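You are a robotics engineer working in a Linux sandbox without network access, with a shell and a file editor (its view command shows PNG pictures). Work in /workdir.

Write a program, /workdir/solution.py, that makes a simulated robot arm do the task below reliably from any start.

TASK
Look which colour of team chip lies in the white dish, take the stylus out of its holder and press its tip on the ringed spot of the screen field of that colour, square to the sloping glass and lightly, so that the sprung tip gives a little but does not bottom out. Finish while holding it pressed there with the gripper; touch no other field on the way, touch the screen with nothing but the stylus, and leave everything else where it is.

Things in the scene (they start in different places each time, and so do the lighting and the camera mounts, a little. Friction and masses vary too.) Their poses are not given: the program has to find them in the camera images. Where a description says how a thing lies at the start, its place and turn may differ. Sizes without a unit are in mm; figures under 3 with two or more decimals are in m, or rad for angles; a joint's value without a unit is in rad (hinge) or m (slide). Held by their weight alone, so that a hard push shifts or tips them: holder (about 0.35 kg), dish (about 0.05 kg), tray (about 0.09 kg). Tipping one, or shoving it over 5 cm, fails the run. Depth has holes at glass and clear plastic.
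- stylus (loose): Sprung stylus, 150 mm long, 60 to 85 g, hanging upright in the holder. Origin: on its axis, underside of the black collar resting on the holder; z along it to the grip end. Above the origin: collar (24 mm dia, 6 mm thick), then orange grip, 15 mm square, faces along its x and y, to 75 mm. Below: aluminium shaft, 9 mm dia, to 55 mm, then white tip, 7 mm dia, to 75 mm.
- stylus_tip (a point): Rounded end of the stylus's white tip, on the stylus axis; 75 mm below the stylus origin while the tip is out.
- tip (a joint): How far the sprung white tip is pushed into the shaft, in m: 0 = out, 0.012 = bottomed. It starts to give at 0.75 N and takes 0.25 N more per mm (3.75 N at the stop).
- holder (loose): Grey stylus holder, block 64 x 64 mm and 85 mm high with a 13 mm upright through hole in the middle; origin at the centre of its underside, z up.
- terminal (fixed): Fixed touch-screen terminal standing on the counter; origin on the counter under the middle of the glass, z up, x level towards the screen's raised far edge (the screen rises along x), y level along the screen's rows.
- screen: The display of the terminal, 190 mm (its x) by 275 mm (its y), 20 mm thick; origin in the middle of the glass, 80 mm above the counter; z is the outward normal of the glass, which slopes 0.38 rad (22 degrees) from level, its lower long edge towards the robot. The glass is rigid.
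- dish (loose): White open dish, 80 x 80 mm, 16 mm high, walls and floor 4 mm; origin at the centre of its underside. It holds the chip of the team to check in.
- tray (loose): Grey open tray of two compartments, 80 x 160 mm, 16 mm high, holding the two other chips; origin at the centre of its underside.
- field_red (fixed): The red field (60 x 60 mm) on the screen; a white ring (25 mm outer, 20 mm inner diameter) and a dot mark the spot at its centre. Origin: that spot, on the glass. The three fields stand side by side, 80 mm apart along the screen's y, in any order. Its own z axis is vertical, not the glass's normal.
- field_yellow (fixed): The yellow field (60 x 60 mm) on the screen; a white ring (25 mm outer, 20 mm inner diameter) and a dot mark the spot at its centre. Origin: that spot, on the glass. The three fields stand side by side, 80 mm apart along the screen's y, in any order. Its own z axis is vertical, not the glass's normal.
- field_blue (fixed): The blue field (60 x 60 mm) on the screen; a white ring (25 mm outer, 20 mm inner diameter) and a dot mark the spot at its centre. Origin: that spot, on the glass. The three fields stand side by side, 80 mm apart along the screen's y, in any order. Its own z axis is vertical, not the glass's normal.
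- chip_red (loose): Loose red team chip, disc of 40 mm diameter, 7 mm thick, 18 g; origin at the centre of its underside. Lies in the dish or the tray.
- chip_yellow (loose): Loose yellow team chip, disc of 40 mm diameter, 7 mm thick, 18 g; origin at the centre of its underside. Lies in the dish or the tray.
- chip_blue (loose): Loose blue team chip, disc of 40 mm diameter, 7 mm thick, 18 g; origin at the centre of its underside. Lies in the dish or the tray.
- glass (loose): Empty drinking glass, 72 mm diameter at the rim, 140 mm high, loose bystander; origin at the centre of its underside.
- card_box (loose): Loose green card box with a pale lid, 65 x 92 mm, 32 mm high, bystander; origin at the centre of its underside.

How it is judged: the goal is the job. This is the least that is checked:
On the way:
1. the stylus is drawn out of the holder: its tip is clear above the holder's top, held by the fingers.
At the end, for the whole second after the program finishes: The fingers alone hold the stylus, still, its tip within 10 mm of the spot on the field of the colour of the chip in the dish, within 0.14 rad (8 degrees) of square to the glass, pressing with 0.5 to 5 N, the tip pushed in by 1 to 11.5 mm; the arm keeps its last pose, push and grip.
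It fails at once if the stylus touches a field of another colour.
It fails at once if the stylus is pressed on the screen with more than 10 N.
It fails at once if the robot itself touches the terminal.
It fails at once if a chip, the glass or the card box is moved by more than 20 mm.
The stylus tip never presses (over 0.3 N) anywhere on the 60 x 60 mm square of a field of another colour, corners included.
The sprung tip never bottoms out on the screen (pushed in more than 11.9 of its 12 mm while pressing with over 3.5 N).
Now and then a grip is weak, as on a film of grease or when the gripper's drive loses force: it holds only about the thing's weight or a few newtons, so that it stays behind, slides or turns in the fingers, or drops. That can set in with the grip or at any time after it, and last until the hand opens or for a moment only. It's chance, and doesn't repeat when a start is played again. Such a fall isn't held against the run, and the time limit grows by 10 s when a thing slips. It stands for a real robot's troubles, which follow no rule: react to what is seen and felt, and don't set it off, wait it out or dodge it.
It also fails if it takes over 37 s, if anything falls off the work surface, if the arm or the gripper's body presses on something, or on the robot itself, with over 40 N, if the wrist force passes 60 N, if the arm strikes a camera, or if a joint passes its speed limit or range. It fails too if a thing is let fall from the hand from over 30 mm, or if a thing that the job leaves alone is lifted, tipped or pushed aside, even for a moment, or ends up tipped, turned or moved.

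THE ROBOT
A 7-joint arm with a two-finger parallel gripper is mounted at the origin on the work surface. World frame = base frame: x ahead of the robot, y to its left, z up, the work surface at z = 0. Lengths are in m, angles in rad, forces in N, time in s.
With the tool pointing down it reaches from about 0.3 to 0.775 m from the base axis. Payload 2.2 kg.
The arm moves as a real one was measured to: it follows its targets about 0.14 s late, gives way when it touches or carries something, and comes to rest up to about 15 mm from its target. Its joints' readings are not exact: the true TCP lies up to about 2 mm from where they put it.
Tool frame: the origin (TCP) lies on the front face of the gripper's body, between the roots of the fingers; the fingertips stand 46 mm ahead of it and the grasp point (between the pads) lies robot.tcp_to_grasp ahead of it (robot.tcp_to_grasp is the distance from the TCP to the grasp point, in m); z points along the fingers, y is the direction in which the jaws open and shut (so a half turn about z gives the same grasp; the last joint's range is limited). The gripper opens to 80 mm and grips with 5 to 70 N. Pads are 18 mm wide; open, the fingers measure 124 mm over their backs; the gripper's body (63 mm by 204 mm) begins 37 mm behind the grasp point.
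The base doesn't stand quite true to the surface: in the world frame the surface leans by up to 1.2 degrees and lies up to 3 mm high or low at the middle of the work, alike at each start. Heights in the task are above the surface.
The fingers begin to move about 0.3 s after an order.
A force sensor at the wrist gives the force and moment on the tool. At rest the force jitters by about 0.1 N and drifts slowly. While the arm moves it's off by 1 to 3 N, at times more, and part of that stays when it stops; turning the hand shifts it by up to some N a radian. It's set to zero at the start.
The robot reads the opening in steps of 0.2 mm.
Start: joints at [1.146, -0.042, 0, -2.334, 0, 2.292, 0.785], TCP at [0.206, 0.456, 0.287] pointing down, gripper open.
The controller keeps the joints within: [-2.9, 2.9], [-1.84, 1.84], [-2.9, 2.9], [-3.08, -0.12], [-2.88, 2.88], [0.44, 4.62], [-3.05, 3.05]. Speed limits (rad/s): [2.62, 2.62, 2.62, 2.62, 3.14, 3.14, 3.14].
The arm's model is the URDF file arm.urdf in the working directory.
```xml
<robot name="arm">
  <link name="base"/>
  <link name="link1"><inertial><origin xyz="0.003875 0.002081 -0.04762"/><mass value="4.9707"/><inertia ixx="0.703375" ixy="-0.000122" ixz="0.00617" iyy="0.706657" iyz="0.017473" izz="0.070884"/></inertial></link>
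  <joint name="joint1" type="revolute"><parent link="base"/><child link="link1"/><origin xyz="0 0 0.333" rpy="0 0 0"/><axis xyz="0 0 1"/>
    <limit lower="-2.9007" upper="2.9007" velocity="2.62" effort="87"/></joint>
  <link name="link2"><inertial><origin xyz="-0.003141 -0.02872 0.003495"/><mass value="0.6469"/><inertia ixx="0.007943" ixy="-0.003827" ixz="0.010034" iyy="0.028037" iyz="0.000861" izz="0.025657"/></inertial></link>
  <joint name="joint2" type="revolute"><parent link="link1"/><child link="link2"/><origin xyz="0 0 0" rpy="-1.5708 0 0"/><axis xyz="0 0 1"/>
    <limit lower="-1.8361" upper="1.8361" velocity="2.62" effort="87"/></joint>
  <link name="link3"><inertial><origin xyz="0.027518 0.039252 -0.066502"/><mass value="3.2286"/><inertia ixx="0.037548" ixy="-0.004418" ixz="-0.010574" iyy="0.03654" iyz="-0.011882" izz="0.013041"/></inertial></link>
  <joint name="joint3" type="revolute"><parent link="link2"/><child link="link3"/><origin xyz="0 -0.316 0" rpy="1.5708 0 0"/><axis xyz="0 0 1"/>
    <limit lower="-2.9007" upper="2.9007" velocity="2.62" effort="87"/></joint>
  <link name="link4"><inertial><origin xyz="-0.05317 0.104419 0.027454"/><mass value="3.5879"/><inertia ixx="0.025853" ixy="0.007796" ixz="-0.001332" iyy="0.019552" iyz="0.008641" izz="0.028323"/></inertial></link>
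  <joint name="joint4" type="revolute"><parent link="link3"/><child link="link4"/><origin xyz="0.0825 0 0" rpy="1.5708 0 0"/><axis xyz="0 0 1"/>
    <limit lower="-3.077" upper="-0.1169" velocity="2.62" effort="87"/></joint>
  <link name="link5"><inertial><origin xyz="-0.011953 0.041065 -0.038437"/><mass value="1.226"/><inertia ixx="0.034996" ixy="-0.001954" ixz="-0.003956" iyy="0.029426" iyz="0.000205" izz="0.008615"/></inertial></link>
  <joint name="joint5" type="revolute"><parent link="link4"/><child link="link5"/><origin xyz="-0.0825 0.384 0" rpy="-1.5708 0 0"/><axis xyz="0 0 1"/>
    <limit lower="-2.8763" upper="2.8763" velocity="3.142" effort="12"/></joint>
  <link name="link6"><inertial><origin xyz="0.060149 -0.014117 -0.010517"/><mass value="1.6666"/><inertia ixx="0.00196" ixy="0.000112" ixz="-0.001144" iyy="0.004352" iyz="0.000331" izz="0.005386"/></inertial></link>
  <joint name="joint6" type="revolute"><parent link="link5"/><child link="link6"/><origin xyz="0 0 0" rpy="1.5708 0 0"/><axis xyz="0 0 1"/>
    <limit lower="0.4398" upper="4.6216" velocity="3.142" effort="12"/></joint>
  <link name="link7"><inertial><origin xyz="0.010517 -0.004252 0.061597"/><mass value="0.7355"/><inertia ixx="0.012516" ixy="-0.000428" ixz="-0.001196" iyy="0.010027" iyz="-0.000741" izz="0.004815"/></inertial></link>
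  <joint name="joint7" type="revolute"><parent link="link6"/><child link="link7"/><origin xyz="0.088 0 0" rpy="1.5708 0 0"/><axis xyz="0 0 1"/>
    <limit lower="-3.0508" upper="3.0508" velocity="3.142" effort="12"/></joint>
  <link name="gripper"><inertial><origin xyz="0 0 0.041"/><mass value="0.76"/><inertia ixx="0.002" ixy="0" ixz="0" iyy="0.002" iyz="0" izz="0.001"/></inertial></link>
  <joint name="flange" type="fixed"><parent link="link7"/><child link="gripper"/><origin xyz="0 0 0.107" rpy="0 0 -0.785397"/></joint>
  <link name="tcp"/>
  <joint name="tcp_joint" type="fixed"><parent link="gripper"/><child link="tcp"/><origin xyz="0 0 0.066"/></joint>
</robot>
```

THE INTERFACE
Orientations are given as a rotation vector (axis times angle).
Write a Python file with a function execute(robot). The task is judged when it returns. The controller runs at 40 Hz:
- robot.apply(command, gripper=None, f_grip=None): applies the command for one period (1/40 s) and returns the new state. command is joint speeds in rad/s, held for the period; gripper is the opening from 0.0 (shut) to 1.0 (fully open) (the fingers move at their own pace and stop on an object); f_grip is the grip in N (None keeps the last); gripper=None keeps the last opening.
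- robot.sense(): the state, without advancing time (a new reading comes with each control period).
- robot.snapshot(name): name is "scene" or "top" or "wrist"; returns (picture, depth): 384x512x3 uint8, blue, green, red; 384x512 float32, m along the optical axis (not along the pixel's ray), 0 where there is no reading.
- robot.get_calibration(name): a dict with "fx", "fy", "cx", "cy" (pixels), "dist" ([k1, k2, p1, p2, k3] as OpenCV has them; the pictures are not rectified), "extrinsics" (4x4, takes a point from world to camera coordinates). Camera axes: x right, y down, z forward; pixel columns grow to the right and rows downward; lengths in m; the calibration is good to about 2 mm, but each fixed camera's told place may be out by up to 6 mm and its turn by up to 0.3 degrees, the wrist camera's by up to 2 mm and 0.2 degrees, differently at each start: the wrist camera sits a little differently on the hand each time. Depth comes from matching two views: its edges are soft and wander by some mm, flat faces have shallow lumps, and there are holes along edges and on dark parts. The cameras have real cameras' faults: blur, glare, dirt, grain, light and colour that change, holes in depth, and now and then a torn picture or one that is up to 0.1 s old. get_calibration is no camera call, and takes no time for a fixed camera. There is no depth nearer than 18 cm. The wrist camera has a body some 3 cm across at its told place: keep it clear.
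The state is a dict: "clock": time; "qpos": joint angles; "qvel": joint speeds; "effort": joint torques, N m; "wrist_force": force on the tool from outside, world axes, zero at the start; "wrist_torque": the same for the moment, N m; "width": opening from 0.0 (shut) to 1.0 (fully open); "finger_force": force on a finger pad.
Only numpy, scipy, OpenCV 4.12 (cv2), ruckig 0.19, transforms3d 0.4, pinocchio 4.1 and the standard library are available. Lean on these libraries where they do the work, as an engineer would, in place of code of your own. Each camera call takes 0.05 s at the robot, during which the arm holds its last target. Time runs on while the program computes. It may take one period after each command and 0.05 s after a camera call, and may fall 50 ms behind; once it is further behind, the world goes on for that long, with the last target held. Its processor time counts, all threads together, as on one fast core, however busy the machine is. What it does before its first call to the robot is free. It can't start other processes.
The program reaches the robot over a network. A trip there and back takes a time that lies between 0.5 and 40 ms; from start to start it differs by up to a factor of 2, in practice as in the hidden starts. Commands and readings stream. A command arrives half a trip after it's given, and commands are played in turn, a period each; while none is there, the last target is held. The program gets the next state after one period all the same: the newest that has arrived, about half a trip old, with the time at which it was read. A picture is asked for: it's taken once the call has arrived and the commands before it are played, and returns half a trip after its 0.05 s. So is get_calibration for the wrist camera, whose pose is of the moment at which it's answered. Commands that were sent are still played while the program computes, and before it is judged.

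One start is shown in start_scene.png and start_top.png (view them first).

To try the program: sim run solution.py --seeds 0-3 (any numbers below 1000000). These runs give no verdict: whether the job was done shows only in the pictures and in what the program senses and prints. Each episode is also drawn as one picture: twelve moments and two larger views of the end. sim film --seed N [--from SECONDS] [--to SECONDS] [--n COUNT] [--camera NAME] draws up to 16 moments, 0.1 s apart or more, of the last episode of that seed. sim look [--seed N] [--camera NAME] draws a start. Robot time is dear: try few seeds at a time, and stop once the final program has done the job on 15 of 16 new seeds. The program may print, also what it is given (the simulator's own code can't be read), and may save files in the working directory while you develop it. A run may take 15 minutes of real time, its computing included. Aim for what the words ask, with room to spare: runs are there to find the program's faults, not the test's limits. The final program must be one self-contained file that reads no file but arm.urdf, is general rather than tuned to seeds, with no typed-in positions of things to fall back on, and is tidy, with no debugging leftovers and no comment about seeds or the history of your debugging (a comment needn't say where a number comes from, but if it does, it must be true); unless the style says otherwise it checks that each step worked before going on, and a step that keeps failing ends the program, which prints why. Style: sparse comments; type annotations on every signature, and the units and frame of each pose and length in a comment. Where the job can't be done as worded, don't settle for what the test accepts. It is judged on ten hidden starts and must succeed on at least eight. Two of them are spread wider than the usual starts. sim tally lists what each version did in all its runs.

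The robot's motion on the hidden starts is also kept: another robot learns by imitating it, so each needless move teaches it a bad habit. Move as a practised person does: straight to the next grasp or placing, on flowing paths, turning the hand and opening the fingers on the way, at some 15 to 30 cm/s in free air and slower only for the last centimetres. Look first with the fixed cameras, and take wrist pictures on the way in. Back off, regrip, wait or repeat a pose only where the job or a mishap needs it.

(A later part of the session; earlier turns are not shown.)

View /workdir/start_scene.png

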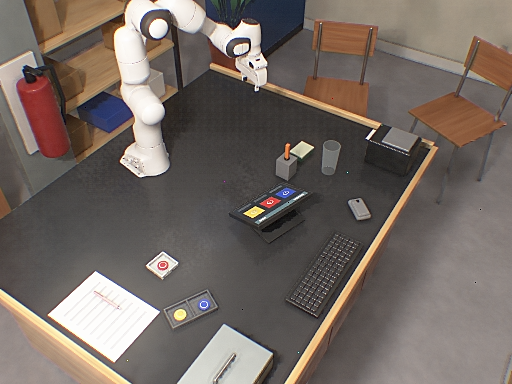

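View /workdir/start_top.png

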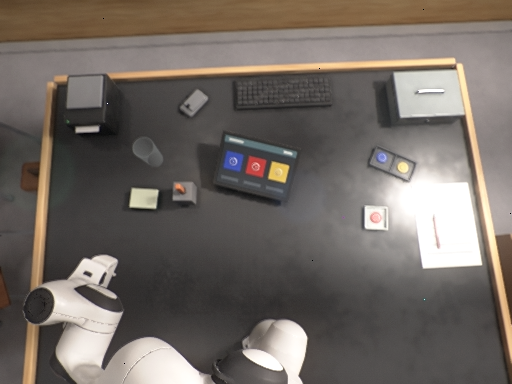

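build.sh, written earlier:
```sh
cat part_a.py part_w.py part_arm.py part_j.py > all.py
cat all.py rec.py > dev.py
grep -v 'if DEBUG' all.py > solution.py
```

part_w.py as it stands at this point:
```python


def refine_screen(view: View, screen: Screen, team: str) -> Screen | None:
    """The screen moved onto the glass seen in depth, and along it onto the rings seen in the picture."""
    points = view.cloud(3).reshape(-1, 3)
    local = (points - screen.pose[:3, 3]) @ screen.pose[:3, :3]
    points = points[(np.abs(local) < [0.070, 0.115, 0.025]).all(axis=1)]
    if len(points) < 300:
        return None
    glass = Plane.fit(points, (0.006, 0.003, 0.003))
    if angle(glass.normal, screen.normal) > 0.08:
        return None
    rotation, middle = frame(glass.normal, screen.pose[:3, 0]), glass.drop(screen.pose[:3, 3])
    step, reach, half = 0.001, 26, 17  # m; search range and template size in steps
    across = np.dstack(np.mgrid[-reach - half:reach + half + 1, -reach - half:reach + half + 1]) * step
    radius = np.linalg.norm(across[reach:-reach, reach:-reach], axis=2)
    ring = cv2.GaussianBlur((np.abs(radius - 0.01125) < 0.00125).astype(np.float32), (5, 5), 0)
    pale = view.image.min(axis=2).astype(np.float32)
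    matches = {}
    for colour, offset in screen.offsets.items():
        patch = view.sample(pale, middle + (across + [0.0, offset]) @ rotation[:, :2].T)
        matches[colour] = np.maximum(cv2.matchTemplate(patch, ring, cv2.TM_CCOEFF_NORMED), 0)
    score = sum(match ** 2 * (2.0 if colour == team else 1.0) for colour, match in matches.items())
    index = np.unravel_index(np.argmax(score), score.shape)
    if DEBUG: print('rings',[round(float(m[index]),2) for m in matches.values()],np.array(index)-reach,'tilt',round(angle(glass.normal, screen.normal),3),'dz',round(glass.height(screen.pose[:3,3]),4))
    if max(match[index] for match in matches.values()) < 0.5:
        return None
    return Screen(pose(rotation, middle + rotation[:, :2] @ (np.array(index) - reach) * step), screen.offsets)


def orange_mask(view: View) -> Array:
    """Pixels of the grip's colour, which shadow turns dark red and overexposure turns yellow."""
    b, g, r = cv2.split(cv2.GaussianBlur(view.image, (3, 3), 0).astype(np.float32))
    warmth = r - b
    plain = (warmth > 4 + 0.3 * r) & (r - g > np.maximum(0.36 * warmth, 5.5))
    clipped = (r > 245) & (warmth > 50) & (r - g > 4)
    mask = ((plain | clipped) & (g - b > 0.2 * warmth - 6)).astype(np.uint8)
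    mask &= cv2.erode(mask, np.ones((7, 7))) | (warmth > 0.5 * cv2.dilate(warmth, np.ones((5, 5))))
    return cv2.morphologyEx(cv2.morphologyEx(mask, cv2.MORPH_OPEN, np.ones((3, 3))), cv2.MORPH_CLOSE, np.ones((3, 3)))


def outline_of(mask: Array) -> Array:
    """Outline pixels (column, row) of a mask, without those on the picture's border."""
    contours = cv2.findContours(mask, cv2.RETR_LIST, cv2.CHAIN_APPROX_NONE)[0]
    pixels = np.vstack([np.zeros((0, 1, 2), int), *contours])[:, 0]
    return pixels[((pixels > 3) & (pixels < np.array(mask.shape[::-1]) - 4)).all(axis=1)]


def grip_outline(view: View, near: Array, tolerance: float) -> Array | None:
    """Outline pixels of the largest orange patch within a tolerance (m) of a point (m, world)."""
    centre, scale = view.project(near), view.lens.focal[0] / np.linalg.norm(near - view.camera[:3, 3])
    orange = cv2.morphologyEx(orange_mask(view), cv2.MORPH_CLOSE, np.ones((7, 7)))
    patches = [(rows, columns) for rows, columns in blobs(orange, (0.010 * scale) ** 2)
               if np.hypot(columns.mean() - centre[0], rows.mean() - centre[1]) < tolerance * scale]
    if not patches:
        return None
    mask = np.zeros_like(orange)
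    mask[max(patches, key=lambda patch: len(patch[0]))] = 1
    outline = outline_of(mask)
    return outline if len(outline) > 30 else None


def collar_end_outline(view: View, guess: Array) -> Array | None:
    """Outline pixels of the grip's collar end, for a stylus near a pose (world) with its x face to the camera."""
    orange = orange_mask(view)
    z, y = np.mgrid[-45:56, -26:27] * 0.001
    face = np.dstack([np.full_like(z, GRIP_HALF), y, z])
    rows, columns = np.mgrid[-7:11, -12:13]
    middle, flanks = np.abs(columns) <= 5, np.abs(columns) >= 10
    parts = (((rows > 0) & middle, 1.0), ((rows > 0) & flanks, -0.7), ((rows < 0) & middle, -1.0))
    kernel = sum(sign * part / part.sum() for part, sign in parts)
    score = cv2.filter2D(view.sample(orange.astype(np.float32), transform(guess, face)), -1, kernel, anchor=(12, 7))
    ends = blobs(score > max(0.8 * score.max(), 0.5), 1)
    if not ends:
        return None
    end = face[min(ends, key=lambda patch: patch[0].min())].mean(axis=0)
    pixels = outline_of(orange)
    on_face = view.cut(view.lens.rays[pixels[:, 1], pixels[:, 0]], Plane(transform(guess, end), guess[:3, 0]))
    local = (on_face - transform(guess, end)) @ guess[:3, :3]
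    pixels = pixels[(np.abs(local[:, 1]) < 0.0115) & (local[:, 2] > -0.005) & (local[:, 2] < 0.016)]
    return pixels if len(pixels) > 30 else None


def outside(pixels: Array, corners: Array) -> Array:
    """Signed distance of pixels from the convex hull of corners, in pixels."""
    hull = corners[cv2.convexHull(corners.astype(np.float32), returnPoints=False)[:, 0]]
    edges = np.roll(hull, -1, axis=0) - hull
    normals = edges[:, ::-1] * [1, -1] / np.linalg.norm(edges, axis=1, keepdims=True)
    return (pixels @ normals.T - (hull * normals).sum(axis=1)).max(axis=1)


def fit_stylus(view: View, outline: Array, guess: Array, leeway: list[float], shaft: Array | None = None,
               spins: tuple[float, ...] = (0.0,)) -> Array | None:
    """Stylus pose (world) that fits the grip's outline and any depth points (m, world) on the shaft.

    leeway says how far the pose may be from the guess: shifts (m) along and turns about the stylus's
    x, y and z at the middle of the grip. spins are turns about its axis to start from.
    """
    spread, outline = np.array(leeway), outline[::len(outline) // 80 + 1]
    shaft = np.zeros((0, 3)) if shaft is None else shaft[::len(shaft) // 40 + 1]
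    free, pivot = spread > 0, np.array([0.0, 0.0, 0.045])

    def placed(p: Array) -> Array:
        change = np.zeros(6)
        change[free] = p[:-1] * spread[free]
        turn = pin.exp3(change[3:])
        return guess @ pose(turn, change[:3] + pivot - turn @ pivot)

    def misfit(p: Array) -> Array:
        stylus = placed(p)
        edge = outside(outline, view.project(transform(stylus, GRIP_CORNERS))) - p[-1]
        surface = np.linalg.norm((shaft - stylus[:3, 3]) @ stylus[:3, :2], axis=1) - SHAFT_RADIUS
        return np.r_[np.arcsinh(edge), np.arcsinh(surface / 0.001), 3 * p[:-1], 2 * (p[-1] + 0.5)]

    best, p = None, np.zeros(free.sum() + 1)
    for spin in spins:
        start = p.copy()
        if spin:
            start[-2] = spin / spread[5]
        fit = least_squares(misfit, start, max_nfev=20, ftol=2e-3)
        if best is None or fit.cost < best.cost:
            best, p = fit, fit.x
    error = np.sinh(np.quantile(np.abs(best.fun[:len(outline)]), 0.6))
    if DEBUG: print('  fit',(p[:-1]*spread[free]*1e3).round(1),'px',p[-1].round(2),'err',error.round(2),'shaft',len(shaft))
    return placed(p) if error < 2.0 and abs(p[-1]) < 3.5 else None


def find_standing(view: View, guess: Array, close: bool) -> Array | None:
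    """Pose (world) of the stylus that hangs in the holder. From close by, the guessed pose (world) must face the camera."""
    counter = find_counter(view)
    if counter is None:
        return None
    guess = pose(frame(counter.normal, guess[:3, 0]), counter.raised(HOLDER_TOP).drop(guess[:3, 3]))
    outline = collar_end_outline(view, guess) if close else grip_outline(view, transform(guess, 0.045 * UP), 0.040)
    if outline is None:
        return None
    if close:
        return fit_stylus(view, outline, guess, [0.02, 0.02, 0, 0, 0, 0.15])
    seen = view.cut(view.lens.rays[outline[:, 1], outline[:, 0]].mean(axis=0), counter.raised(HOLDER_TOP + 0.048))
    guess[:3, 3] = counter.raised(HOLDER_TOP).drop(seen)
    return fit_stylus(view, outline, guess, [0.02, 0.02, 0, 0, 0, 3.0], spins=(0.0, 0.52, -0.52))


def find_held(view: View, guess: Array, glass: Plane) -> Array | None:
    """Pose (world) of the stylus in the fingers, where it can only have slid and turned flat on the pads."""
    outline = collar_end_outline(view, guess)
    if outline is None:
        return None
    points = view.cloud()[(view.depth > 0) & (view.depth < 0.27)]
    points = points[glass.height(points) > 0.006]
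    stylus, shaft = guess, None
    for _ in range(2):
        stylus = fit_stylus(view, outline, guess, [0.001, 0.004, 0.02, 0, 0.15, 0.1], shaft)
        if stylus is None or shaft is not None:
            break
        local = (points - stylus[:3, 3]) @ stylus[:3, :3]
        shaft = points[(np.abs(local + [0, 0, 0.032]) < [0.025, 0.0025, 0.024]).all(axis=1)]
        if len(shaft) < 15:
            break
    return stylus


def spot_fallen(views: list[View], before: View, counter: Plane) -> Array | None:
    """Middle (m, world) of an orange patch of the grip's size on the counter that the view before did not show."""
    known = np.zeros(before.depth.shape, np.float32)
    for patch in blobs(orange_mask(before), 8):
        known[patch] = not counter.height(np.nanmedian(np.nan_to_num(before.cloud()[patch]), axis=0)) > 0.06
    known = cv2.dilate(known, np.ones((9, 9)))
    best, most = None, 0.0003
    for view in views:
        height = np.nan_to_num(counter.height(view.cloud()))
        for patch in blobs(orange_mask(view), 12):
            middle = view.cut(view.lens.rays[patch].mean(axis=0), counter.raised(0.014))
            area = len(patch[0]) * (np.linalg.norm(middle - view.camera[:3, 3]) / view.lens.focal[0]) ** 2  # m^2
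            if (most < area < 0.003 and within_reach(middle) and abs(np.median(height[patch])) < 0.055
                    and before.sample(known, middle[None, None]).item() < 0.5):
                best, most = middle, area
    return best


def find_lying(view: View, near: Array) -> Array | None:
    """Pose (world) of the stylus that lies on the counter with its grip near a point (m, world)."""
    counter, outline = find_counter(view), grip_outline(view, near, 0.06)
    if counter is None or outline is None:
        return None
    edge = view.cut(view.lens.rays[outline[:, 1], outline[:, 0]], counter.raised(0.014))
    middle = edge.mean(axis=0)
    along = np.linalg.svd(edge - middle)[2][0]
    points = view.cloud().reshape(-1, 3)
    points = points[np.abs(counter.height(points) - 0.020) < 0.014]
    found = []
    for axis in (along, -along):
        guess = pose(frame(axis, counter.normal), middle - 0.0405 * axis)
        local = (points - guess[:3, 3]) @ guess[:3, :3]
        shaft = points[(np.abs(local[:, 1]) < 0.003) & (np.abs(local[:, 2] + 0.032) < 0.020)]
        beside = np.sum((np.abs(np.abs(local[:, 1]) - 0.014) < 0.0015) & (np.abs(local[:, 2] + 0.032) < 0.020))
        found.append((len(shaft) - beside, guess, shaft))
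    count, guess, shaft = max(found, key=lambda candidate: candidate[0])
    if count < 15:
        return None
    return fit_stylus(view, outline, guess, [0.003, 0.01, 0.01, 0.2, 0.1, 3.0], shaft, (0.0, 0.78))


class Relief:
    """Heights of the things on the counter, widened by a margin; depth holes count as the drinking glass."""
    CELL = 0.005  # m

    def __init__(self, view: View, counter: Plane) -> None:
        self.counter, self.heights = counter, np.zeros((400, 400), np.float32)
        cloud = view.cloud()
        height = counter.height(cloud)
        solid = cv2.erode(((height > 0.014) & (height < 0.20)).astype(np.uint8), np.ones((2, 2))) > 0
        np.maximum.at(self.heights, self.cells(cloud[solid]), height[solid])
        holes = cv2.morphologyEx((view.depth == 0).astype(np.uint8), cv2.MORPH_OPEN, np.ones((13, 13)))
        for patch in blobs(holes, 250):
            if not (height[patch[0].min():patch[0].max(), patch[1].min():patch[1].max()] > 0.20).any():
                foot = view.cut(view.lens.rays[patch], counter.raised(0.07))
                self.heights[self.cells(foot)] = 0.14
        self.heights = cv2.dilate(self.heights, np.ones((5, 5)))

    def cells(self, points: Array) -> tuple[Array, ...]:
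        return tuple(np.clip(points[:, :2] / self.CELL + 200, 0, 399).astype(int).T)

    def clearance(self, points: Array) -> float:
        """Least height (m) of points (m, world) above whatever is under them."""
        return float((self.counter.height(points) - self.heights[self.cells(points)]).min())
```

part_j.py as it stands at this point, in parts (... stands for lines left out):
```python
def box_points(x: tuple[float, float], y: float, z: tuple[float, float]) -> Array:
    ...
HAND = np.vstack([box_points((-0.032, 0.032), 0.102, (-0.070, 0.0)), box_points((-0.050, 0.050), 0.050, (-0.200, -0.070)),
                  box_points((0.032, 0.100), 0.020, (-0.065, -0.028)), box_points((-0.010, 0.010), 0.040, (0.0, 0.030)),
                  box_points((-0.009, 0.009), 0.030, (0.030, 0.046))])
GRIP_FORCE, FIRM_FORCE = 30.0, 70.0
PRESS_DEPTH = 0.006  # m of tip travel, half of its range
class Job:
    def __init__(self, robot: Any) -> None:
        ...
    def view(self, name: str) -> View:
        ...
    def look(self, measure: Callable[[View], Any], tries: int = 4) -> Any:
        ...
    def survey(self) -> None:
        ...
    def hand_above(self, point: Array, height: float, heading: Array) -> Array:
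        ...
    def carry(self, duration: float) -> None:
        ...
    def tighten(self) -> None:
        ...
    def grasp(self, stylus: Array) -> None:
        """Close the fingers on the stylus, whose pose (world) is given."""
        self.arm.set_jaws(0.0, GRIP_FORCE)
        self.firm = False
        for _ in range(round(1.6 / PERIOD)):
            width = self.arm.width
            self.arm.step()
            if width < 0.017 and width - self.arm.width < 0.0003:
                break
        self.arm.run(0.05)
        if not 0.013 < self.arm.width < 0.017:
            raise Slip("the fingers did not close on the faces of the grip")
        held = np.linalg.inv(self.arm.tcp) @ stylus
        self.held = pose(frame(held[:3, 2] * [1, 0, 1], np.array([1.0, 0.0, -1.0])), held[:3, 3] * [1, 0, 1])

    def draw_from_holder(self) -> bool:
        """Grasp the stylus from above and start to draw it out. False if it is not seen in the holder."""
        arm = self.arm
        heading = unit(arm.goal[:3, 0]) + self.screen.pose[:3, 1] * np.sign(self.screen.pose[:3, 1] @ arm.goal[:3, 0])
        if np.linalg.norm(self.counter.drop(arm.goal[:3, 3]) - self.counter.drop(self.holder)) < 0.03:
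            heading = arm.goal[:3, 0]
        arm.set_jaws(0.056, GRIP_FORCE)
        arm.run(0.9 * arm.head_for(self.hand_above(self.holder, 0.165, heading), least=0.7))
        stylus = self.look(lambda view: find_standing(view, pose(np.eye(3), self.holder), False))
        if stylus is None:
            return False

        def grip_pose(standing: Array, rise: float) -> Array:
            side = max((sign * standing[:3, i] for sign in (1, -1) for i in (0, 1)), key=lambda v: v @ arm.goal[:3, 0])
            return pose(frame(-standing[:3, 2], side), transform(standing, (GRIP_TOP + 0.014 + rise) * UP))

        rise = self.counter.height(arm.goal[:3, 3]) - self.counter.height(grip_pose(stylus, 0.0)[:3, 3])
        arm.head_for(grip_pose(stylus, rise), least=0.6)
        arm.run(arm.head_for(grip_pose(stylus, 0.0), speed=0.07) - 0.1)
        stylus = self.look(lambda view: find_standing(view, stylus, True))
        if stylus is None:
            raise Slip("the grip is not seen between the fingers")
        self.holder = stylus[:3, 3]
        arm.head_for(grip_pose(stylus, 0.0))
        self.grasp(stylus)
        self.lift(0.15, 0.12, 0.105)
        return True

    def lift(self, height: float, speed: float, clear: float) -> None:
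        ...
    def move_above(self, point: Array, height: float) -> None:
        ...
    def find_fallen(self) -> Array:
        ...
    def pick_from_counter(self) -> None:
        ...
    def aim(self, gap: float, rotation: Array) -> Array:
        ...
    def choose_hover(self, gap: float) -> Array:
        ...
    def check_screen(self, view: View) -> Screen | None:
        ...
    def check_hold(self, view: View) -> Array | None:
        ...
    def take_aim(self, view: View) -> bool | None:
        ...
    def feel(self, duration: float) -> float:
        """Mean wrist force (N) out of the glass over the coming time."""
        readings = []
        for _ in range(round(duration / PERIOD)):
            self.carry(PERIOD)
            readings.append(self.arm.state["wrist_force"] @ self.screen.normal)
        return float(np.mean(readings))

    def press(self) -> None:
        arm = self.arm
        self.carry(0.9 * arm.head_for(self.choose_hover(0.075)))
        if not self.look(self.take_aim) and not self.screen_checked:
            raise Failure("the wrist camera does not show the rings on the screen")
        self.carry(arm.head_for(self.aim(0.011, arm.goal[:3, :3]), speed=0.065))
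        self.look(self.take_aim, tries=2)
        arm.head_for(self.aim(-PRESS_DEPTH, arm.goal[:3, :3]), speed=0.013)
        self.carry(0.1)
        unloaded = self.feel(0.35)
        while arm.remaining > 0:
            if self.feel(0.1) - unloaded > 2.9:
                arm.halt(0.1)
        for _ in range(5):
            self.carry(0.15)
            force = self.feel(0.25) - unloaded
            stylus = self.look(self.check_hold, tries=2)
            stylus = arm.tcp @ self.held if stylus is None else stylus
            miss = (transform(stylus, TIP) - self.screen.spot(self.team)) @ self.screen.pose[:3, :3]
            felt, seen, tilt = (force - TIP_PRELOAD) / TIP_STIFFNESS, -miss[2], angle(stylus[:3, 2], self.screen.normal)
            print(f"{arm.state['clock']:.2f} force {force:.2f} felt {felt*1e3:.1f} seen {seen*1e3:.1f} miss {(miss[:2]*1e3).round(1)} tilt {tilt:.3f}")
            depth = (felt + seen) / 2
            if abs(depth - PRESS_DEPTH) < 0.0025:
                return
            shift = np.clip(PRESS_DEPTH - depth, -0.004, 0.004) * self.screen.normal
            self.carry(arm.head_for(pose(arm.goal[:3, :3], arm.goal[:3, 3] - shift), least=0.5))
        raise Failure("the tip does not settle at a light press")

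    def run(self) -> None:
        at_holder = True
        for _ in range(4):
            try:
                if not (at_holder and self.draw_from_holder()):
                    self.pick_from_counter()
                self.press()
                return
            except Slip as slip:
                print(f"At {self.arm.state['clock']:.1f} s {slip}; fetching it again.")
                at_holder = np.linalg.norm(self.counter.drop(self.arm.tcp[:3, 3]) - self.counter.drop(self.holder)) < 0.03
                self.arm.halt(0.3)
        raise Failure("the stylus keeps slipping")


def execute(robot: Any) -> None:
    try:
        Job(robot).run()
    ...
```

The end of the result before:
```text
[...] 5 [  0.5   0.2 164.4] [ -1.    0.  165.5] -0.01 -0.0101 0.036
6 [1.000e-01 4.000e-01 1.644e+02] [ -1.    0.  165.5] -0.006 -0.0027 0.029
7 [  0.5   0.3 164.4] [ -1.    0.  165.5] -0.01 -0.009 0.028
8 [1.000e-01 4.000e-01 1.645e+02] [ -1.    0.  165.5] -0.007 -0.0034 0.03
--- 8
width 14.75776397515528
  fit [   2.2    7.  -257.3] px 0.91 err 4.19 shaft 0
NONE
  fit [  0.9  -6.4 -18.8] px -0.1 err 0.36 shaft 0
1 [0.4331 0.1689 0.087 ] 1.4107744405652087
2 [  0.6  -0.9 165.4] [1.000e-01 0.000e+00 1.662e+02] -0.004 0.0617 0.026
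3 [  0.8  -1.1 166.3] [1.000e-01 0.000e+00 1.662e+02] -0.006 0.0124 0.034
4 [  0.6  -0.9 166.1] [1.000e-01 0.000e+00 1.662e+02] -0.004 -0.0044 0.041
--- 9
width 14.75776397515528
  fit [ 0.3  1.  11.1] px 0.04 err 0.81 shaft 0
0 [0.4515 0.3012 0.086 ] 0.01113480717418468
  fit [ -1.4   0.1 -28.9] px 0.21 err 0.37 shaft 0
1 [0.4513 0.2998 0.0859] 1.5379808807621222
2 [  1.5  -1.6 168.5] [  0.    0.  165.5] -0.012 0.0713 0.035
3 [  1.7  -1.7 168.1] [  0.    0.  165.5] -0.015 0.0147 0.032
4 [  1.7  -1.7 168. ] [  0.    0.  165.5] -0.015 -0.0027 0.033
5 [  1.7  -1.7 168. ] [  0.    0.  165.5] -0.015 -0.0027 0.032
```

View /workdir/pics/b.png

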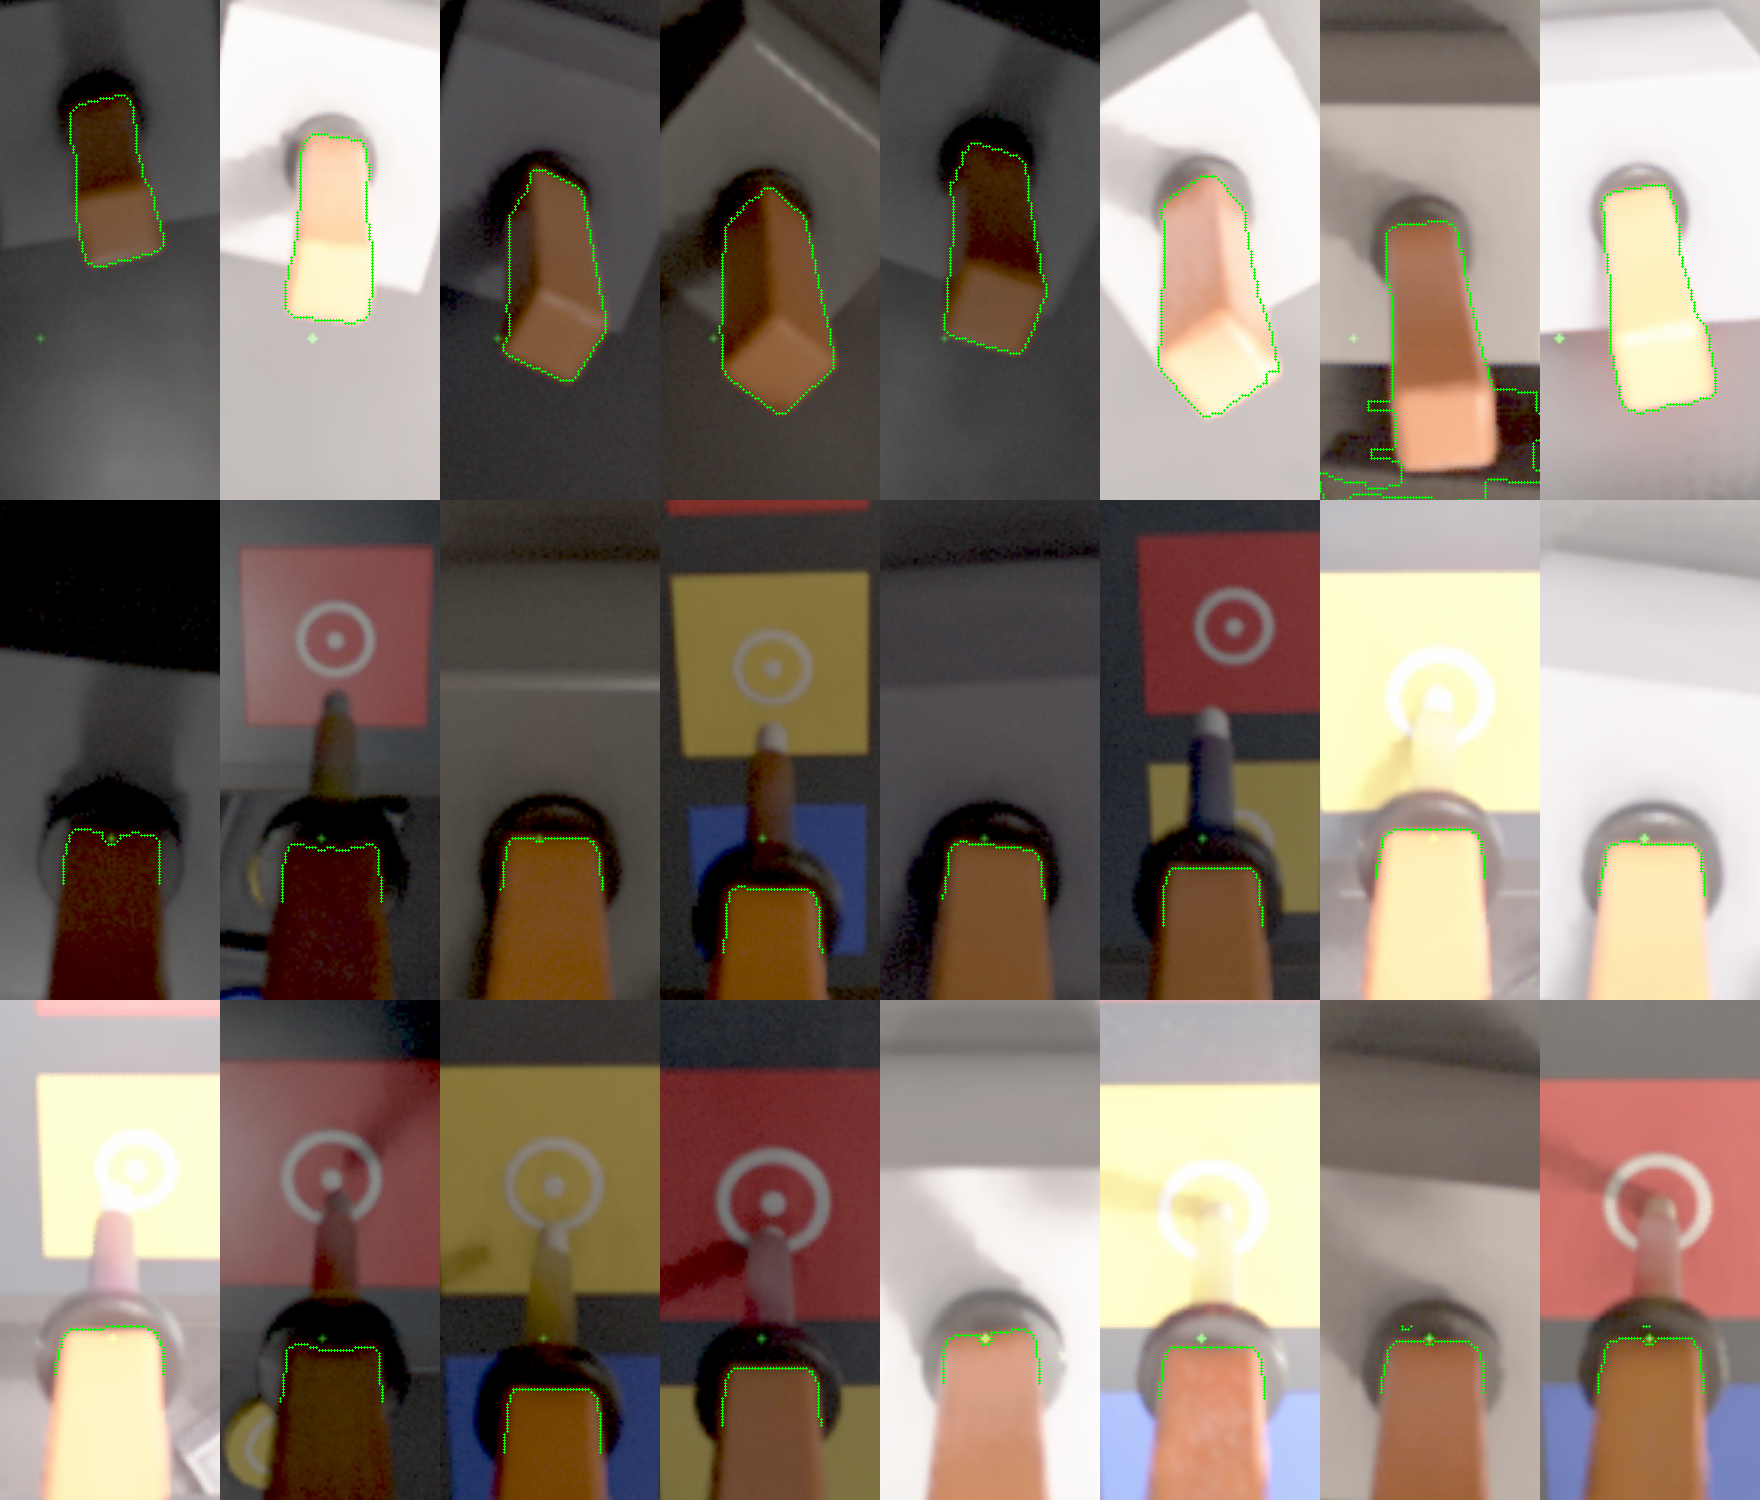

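```bash
cd /workdir; python3 - <<'E'
w=open('part_w.py').read()
w=w.replace('''def orange_mask(view: View) -> Array:
    """Pixels of the grip's colour, which shadow turns dark red and overexposure turns yellow."""''','''def orange_mask(view: View, floor: float = 0.0) -> Array:
    """Pixels of the grip's colour, which shadow turns dark red and overexposure yellow, with red over blue by a floor."""''')
w=w.replace("mask = ((plain | clipped) & (g - b","mask = ((plain | clipped) & (warmth > floor) & (g - b")
i,j=w.index('def grip_outline'),w.index('def collar_end_outline')
w=w[:i]+'''def grip_outline(view: View, guess: Array, tolerance: float) -> Array | None:
    """Outline pixels of the orange patch most like the grip of a stylus within a tolerance (m) of a pose (world)."""
    corners = transform(guess, GRIP_CORNERS)
    pixels = view.project(corners).astype(np.float32)
    expected = cv2.contourArea(cv2.convexHull(pixels))
    reach = tolerance * view.lens.focal[0] / np.linalg.norm(corners.mean(axis=0) - view.camera[:3, 3])
    best, most = None, 0.35
    for floor in (0.0, 16.0, 36.0):
        orange = cv2.morphologyEx(orange_mask(view, floor), cv2.MORPH_CLOSE, np.ones((7, 7)))
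        for contour in cv2.findContours(orange, cv2.RETR_EXTERNAL, cv2.CHAIN_APPROX_NONE)[0]:
            area = cv2.contourArea(contour)
            if area > 0.3 * expected and np.linalg.norm(contour[:, 0].mean(axis=0) - pixels.mean(axis=0)) < reach:
                likeness = min(area / expected, 1.3 * expected / area, 1.0) * (area / cv2.contourArea(cv2.convexHull(contour))) ** 3
                if likeness > most:
                    best, most = contour, likeness
    return None if best is None else outline_of(cv2.drawContours(np.zeros_like(orange), [best], 0, 1, cv2.FILLED))


'''+w[j:]
w=w.replace("grip_outline(view, transform(guess, 0.045 * UP), 0.040)","grip_outline(view, guess, 0.040)")
w=w.replace("grip_outline(view, near, 0.06)","grip_outline(view, pose(frame(view.camera[:3, 0], UP), near - 0.04 * view.camera[:3, 0]), 0.06)")
w=w.replace("orange_mask(before), 8","orange_mask(before, 25.0), 8").replace("blobs(orange_mask(view), 12)","blobs(orange_mask(view, 36.0), 12)")
open('part_w.py','w').write(w)

j=open('part_j.py').read()
j=j.replace("if width < 0.017 and width - self.arm.width < 0.0003:","if width < 0.023 and width - self.arm.width < 0.0001:")
j=j.replace("""        self.arm.run(0.05)
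        if not 0.013 < self.arm.width < 0.017:
            raise Slip("the fingers did not close on the faces of the grip")""","""        if not 0.013 < self.arm.width < 0.023:
            raise Slip("the fingers did not close on the grip")""")
j=j.replace("find_standing(view, stylus, True)","find_standing(view, pose(frame(UP, arm.goal[:3, 0]), stylus[:3, 3]), True)")
j=j.replace("self.lift(0.15, 0.12, 0.105)","self.lift(0.15, 0.12, 0.080)")
j=j.replace("arm.run(0.9 * arm.head_for(self.hand_above","arm.run(0.86 * arm.head_for(self.hand_above")
a,b=j.index("    def press(self)"),j.index("    def run(self)")
j=j[:a]+'''    def press(self) -> None:
        arm = self.arm
        self.carry(0.86 * arm.head_for(self.choose_hover(0.075)))
        if not self.look(self.take_aim) and not self.screen_checked:
            raise Failure("the wrist camera does not show the rings on the screen")
        for _ in range(3):
            self.carry(arm.head_for(self.aim(0.011, arm.goal[:3, :3]), speed=0.065, least=0.8))
            self.look(self.take_aim, tries=2)
            if self.touch():
                return
        raise Failure("the tip does not settle in a light, square press on the spot")

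    def touch(self) -> bool:
        """Go the last centimetres by feel, and check the press with the force sensor and the wrist camera."""
        arm = self.arm
        arm.head_for(self.aim(-PRESS_DEPTH - 0.001, arm.goal[:3, :3]), speed=0.014)
        self.carry(0.05)
        unloaded = self.feel(0.35)
        while arm.remaining > 0:
            if self.feel(0.1) - unloaded > 2.8:
                arm.halt(0.1)
        for _ in range(4):
            self.carry(0.15)
            force = self.feel(0.25) - unloaded
            self.look(self.check_hold, tries=2)
            stylus = arm.tcp @ self.held
            miss = (transform(stylus, TIP) - self.screen.spot(self.team)) @ self.screen.pose[:3, :3]
            felt, seen, tilt = (force - TIP_PRELOAD) / TIP_STIFFNESS, -miss[2], angle(stylus[:3, 2], self.screen.normal)
            if DEBUG: print(f"{arm.state['clock']:.2f} force {force:.2f} felt {felt*1e3:.1f} seen {seen*1e3:.1f} miss {(miss[:2]*1e3).round(1)} tilt {tilt:.3f}")
            if np.linalg.norm(miss[:2]) > 0.006 or tilt > 0.09:
                return False
            depth = (felt + seen) / 2
            if abs(depth - PRESS_DEPTH) < 0.0028 and 1.0 < force < 3.4:
                print(f"Pressing the {self.team} field with {force:.1f} N, the tip in by about {depth * 1000:.0f} mm.")
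                return True
            behind = (arm.tcp[:3, 3] - arm.goal[:3, 3]) @ self.screen.normal
            further = np.clip(0.8 * (PRESS_DEPTH - (depth + felt) / 2), -0.004, 0.004) - behind
            self.carry(arm.head_for(pose(arm.goal[:3, :3], arm.goal[:3, 3] - further * self.screen.normal), least=0.5))
        return False

'''+j[b:]
open('part_j.py','w').write(j)
E
OMP_NUM_THREADS=1 python3 t3.py 4 5 6 7 8 9 | grep -B1 '^0'; sh build.sh
cat > go.sh <<'E'
sim run ${2:-dev.py} --seeds $1 | grep -v -e misfit -e 'holder \[' -e "{'red" -e drawn -e printed
E
sh go.sh 26-33
```

```text
  fit [-0.000e+00  4.000e-01 -5.897e+02] px -1.52 err 0.51 shaft 0
0 [0.3779 0.243  0.084 ] 0.981119163606095
--
  fit [1.000e-01 2.000e-01 5.224e+02] px -1.18 err 0.34 shaft 0
0 [0.5216 0.2721 0.0868] 0.522415494047671
--
  fit [-1.000e-01  8.000e-01 -4.682e+02] px -1.47 err 0.57 shaft 0
0 [0.4004 0.3893 0.0852] 1.1025918514589965
--
  fit [  0.5   1.2 179.9] px -1.04 err 0.8 shaft 0
0 [0.5663 0.2679 0.0886] 0.17990506748347407
--
  fit [-2.000e-01  1.200e+00 -2.387e+02] px -0.49 err 0.59 shaft 0
0 [0.4328 0.1697 0.0872] 1.3320991508778388
--
  fit [ 0.3  1.  11.1] px 0.04 err 0.81 shaft 0
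0 [0.4515 0.3012 0.086 ] 0.01113480717418468
seed 26: ran (11.6 s, 0.2 s of it while the program computed)
  peaks (forces smoothed over 0.04 s; joint_speed as a share of its limit): {'wrist_N': 2.07, 'joint_speed': 0.49}
    The blue chip lies in the dish.
      fit [2.000e-01 3.000e-01 5.573e+02] px -1.74 err 0.9 shaft 0
      fit [-1.1 -1.3 72.2] px -0.81 err 0.38 shaft 0
    The grip is giving way at 6.9 s; gripping harder.
    rings [0.91, 0.13, 0.76] [ 8 -5] tilt 0.003 dz 0.0014
      fit [ -0.1   0.7  -7.   32.2 -27.4] px -1.43 err 0.35 shaft 0
      fit [ -0.    0.7  -4.9  -2.4 -30.4] px -1.62 err 0.35 shaft 34
      held tip [ -1.4  -0.7 169.9] was [ -1.7   0.  165. ] [-0. -0. -1.]
    rings [0.89, 0.0, 0.79] [0 1] tilt 0.0 dz 0.0002
      fit [-0.1 -0.5 -4.5 52.2 15.5] px -1.8 err 0.33 shaft 0
      fit [-0.1 -0.4 -1.3 -2.6  6.3] px -2.08 err 0.35 shaft 37
      held tip [ -1.3  -0.3 171.2] was [ -1.4  -0.7 169.9] [-0.003 -0.    -1.   ]
      fit [-0.   0.7  0.6 14.9 13.6] px -0.55 err 0.28 shaft 0
      fit [ 0.   0.7  1.6 -1.2 14.4] px -0.65 err 0.28 shaft 37
      held tip [ -1.1  -0.9 169.6] was [ -1.3  -0.3 171.2] [-0.004 -0.    -1.   ]
    10.30 force 1.64 felt 3.6 seen 3.2 miss [0.  0.3] tilt 0.003
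    Pressing the blue field with 1.6 N, the tip in by about 3 mm.
    REC 13
seed 27: ran (10.6 s, 0.19 s of it while the program computed)
  peaks (forces smoothed over 0.04 s; joint_speed as a share of its limit): {'wrist_N': 2.23, 'joint_speed': 0.25}
    The red chip lies in the dish.
      fit [  0.5   0.9 -76.5] px -0.85 err 0.69 shaft 0
      fit [-0.6 -0.2 36.4] px -0.59 err 0.34 shaft 0
    rings [0.86, 0.0, 0.9] [-3  2] tilt 0.007 dz -0.0028
      fit [  0.1  -0.9   1.6 -13.5   2.9] px 0.06 err 0.37 shaft 0
      fit [ 0.1 -0.9  1.4 -6.7 -2.8] px 0.08 err 0.37 shaft 36
      held tip [  1.    0.9 164.8] was [  0.    0.  166.1] [-0.007 -0.    -1.   ]
    rings [0.74, 0.0, 0.9] [0 0] tilt 0.0 dz 0.0001
      fit [-0.  -0.7 -2.4 25.8 -2.5] px -0.95 err 4.48 shaft 0
    rings [0.75, 0.0, 0.91] [0 0] tilt 0.0 dz 0.0
      fit [-0.  -0.7 -2.8 31.7  5.6] px -1.02 err 4.92 shaft 0
      fit [-0.  -0.5 -2.4 25.6  7.9] px -0.95 err 1.03 shaft 0
      fit [-0.  -0.4 -0.8  0.5  3.6] px -1.0 err 1.1 shaft 39
      held tip [  0.9   1.3 165.6] was [  1.    0.9 164.8] [-0.007 -0.    -1.   ]
    9.29 force 1.83 felt 4.3 seen 6.0 miss [0.8 0.1] tilt 0.002
    Pressing the red field with 1.8 N, the tip in by about 5 mm.
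    REC 10
seed 28: ran (11.44 s, 0.19 s of it while the program computed)
  peaks (forces smoothed over 0.04 s; joint_speed as a share of its limit): {'wrist_N': 2.01, 'joint_speed': 0.27}
    The blue chip lies in the dish.
      fit [   0.4    0.5 -189.5] px -2.08 err 1.74 shaft 0
      fit [-1.7 -0.1 30.5] px -1.88 err 0.62 shaft 0
    rings [0.89, 0.0, 0.84] [ 2 -4] tilt 0.002 dz 0.0032
      fit [-0.   0.4 -2.7 24.5 33.5] px -0.85 err 0.45 shaft 0
      fit [  0.    0.4  -0.2 -19.6  32.5] px -1.11 err 0.47 shaft 37
      held tip [  2.2  -0.4 164.6] was [ -0.2   0.  164.4] [-0.019  0.    -1.   ]
    rings [0.85, 0.0, 0.84] [-1  0] tilt 0.001 dz 0.0003
      fit [-0.  -0.1 -0.1 12.9 48.2] px -0.72 err 0.44 shaft 0
      fit [ 0.  -0.2  0.6  2.5 50.1] px -0.8 err 0.44 shaft 34
      held tip [  1.9  -0.2 164.1] was [  2.2  -0.4 164.6] [-0.016  0.    -1.   ]
      fit [ 0.   0.  -0.8  5.6  0.9] px -0.49 err 0.37 shaft 0
      fit [ 0.   0.  -0.3 -2.6 -0.2] px -0.54 err 0.36 shaft 33
      held tip [  2.3  -0.3 164.4] was [  1.9  -0.2 164.1] [-0.019  0.    -1.   ]
    10.13 force 2.08 felt 5.3 seen 5.2 miss [0.6 0.2] tilt 0.005
    Pressing the blue field with 2.1 N, the tip in by about 5 mm.
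    REC 12
seed 29: ran (9.35 s, 0.2 s of it while the program computed)
  peaks (forces smoothed over 0.04 s; joint_speed as a share of its limit): {'wrist_N': 2.03, 'joint_speed': 0.29}
    The yellow chip lies in the dish.
      fit [-2.000e-01  8.000e-01 -4.642e+02] px -0.85 err 0.91 shaft 0
      fit [ -0.5   1.1 -59.2] px -0.28 err 0.47 shaft 0
    rings [0.91, 0.75, 0.29] [ 3 -4] tilt 0.003 dz -0.0053
      fit [  0.   -0.4  -0.9  -2.7 -12.8] px -0.44 err 0.78 shaft 0
      fit [  0.1  -0.3  -0.5  -9.3 -19.7] px -0.48 err 0.75 shaft 35
      held tip [  1.6   0.3 165.9] was [  0.5   0.  165.4] [-0.011 -0.    -1.   ]
    rings [0.9, 0.76, 0.0] [-1  1] tilt 0.002 dz -0.0002
      fit [ 0.   0.2 -0.   8.8  4.7] px -0.5 err 0.5 shaft 0
      fit [-0.   0.1  0.8 -6.   8.8] px -0.59 err 0.48 shaft 37
      held tip [  2.3   0.2 165.1] was [  1.6   0.3 165.9] [-0.017 -0.    -1.   ]
      fit [ 0.  -0.1  0.5 -2.3  3.2] px -0.37 err 0.46 shaft 0
      fit [ 0.  -0.1  0.4 -0.3  4.7] px -0.37 err 0.46 shaft 35
      held tip [  2.4   0.3 164.7] was [  2.3   0.2 165.1] [-0.017 -0.    -1.   ]
    8.05 force 1.92 felt 4.7 seen 4.8 miss [0.7 0.1] tilt 0.003
    Pressing the yellow field with 1.9 N, the tip in by about 5 mm.
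    REC 11
seed 30: ran (11.62 s, 0.17 s of it while the program computed)
  peaks (forces smoothed over 0.04 s; joint_speed as a share of its limit): {'wrist_N': 2.02, 'joint_speed': 0.31}
    The red chip lies in the dish.
      fit [ -0.4   1.  -44.9] px -1.35 err 1.21 shaft 0
      fit [ -1.3  -0.9 -56. ] px -1.27 err 0.57 shaft 0
    rings [0.78, 0.88, 0.0] [ 5 -1] tilt 0.002 dz -0.0015
      fit [ -0.   -0.2  -1.3  11.1 -26.4] px -0.65 err 0.44 shaft 0
      fit [  0.   -0.2   0.2 -14.7 -29.7] px -0.8 err 0.45 shaft 37
      held tip [  1.5   0.2 165.2] was [ -0.3   0.  165.4] [-0.014 -0.    -1.   ]
    rings [0.78, 0.86, 0.0] [0 0] tilt 0.0 dz 0.0
      fit [ -0.    0.5  -0.4  10.4 -83.2] px -0.77 err 0.55 shaft 0
      fit [  0.    0.5   0.2  -0.9 -77.7] px -0.86 err 0.52 shaft 38
      held tip [  1.6  -0.2 165. ] was [  1.5   0.2 165.2] [-0.015 -0.    -1.   ]
      fit [-0.   0.6 -0.8 16.7 39.2] px -0.85 err 0.5 shaft 0
      fit [ 0.   0.6 -0.6 16.  37.6] px -0.87 err 0.5 shaft 34
      held tip [ -0.2  -1.  165.6] was [  1.6  -0.2 165. ] [ 0.001  0.001 -1.   ]
    10.32 force 2.04 felt 5.2 seen 6.0 miss [-0.6 -0.8] tilt 0.013
    Pressing the red field with 2.0 N, the tip in by about 6 mm.
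    REC 17
seed 31: ran (11.81 s, 0.18 s of it while the program computed)
  peaks (forces smoothed over 0.04 s; joint_speed as a share of its limit): {'wrist_N': 1.87, 'joint_speed': 0.3}
    The yellow chip lies in the dish.
      fit [-2.000e-01  7.000e-01 -2.724e+02] px -0.5 err 0.44 shaft 0
      fit [-0.9  0.7 34.8] px -0.32 err 0.36 shaft 0
    rings [0.86, 0.66, 0.29] [-5 -2] tilt 0.001 dz 0.0032
      fit [ 0.  -0.9  0.3 -5.7  6.5] px -0.22 err 0.2 shaft 0
      fit [  0.1  -0.9   1.1 -16.4   6.1] px -0.3 err 0.22 shaft 33
      held tip [  2.1   0.9 163.6] was [ -0.    0.  164.7] [-0.016  0.    -1.   ]
    rings [0.89, 0.71, 0.0] [0 1] tilt 0.001 dz -0.0003
      fit [ 0.  -0.  -0.1  5.7  4.2] px -0.37 err 0.5 shaft 0
      fit [ 0.1 -0.   0.3 -0.2  1.6] px -0.41 err 0.51 shaft 34
      held tip [  2.1   0.9 163.3] was [  2.1   0.9 163.6] [-0.017  0.    -1.   ]
      fit [ 0.  -0.1 -0.6  8.9  5.7] px -0.47 err 0.48 shaft 0
      fit [ 0.1 -0.1  0.1 -0.8  5.9] px -0.55 err 0.49 shaft 34
      held tip [  2.3   1.  163.2] was [  2.1   0.9 163.3] [-0.017  0.    -1.   ]
    10.51 force 1.74 felt 3.9 seen 4.7 miss [ 0.5 -0.2] tilt 0.002
    Pressing the yellow field with 1.7 N, the tip in by about 4 mm.
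    REC 14
seed 32: ran (10.77 s, 0.19 s of it while the program computed)
  peaks (forces smoothed over 0.04 s; joint_speed as a share of its limit): {'wrist_N': 2.16, 'joint_speed': 0.24}
    The blue chip lies in the dish.
      fit [  -0.     0.6 -141.3] px 0.07 err 0.76 shaft 0
      fit [  2.6   0.4 -46.4] px -0.37 err 0.34 shaft 0
    rings [0.63, 0.24, 0.79] [  4 -13] tilt 0.002 dz 0.0018
      fit [ 0.  -0.   0.7 -6.8  4.3] px -0.24 err 0.23 shaft 0
      fit [ 0.  -0.   0.9 -9.5  6.9] px -0.26 err 0.25 shaft 34
      held tip [  2.4   0.  163.9] was [  1.2   0.  164.8] [-0.011  0.    -1.   ]
    rings [0.92, 0.04, 0.89] [-2  4] tilt 0.001 dz 0.0
      fit [ 0.   0.1 -0.1  1.2  0.5] px -0.35 err 0.26 shaft 0
      fit [ 0.   0.   0.1 -2.1  5.1] px -0.38 err 0.29 shaft 34
      held tip [  2.7   0.  163.8] was [  2.4   0.  163.9] [-0.013  0.    -1.   ]
      fit [ 0.   0.  -0.4  7.6 -5.4] px -0.41 err 0.34 shaft 0
      fit [ 0.1 -0.  -0.4 10.2  1.4] px -0.4 err 0.38 shaft 32
      held tip [1.600e+00 1.000e-01 1.643e+02] was [  2.7   0.  163.8] [-0.003 -0.    -1.   ]
    9.47 force 2.10 felt 5.4 seen 5.1 miss [ 1.  -1.4] tilt 0.011
    Pressing the blue field with 2.1 N, the tip in by about 5 mm.
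    REC 16
seed 33: ran (10.27 s, 0.19 s of it while the program computed)
  peaks (forces smoothed over 0.04 s; joint_speed as a share of its limit): {'wrist_N': 2.09, 'joint_speed': 0.47}
    The blue chip lies in the dish.
      fit [1.000e-01 5.000e-01 7.644e+02] px -1.48 err 0.55 shaft 0
      fit [-0.2 -1.4 47.7] px -0.25 err 0.44 shaft 0
    rings [0.87, 0.0, 0.89] [0 2] tilt 0.004 dz -0.0023
      fit [  0.    0.    1.4 -12.1  -4.3] px -0.07 err 0.36 shaft 0
      fit [  0.1  -0.    1.3 -10.    1.5] px -0.07 err 0.36 shaft 35
      held tip [  1.9   0.  164.7] was [  0.6   0.  166.1] [-0.011  0.    -1.   ]
    rings [0.89, 0.0, 0.79] [0 0] tilt 0.001 dz 0.0001
      fit [  0.   -0.   -0.1  -8.1 -18.7] px -0.28 err 0.65 shaft 0
      fit [ 0.  -0.1 -0.5 -0.5 -9.7] px -0.23 err 0.63 shaft 35
      held tip [  2.    0.2 165.2] was [  1.9   0.  164.7] [-0.012  0.    -1.   ]
      fit [ 0.   0.2 -0.1  2.  -5. ] px -0.32 err 0.52 shaft 0
      fit [ 0.1  0.2 -0.   1.   0.5] px -0.33 err 0.55 shaft 34
      held tip [  1.9  -0.  165.2] was [  2.    0.2 165.2] [-0.011  0.    -1.   ]
    8.97 force 2.22 felt 5.9 seen 4.9 miss [0.2 0.5] tilt 0.002
    Pressing the blue field with 2.2 N, the tip in by about 5 mm.
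    REC 15
8 run
```

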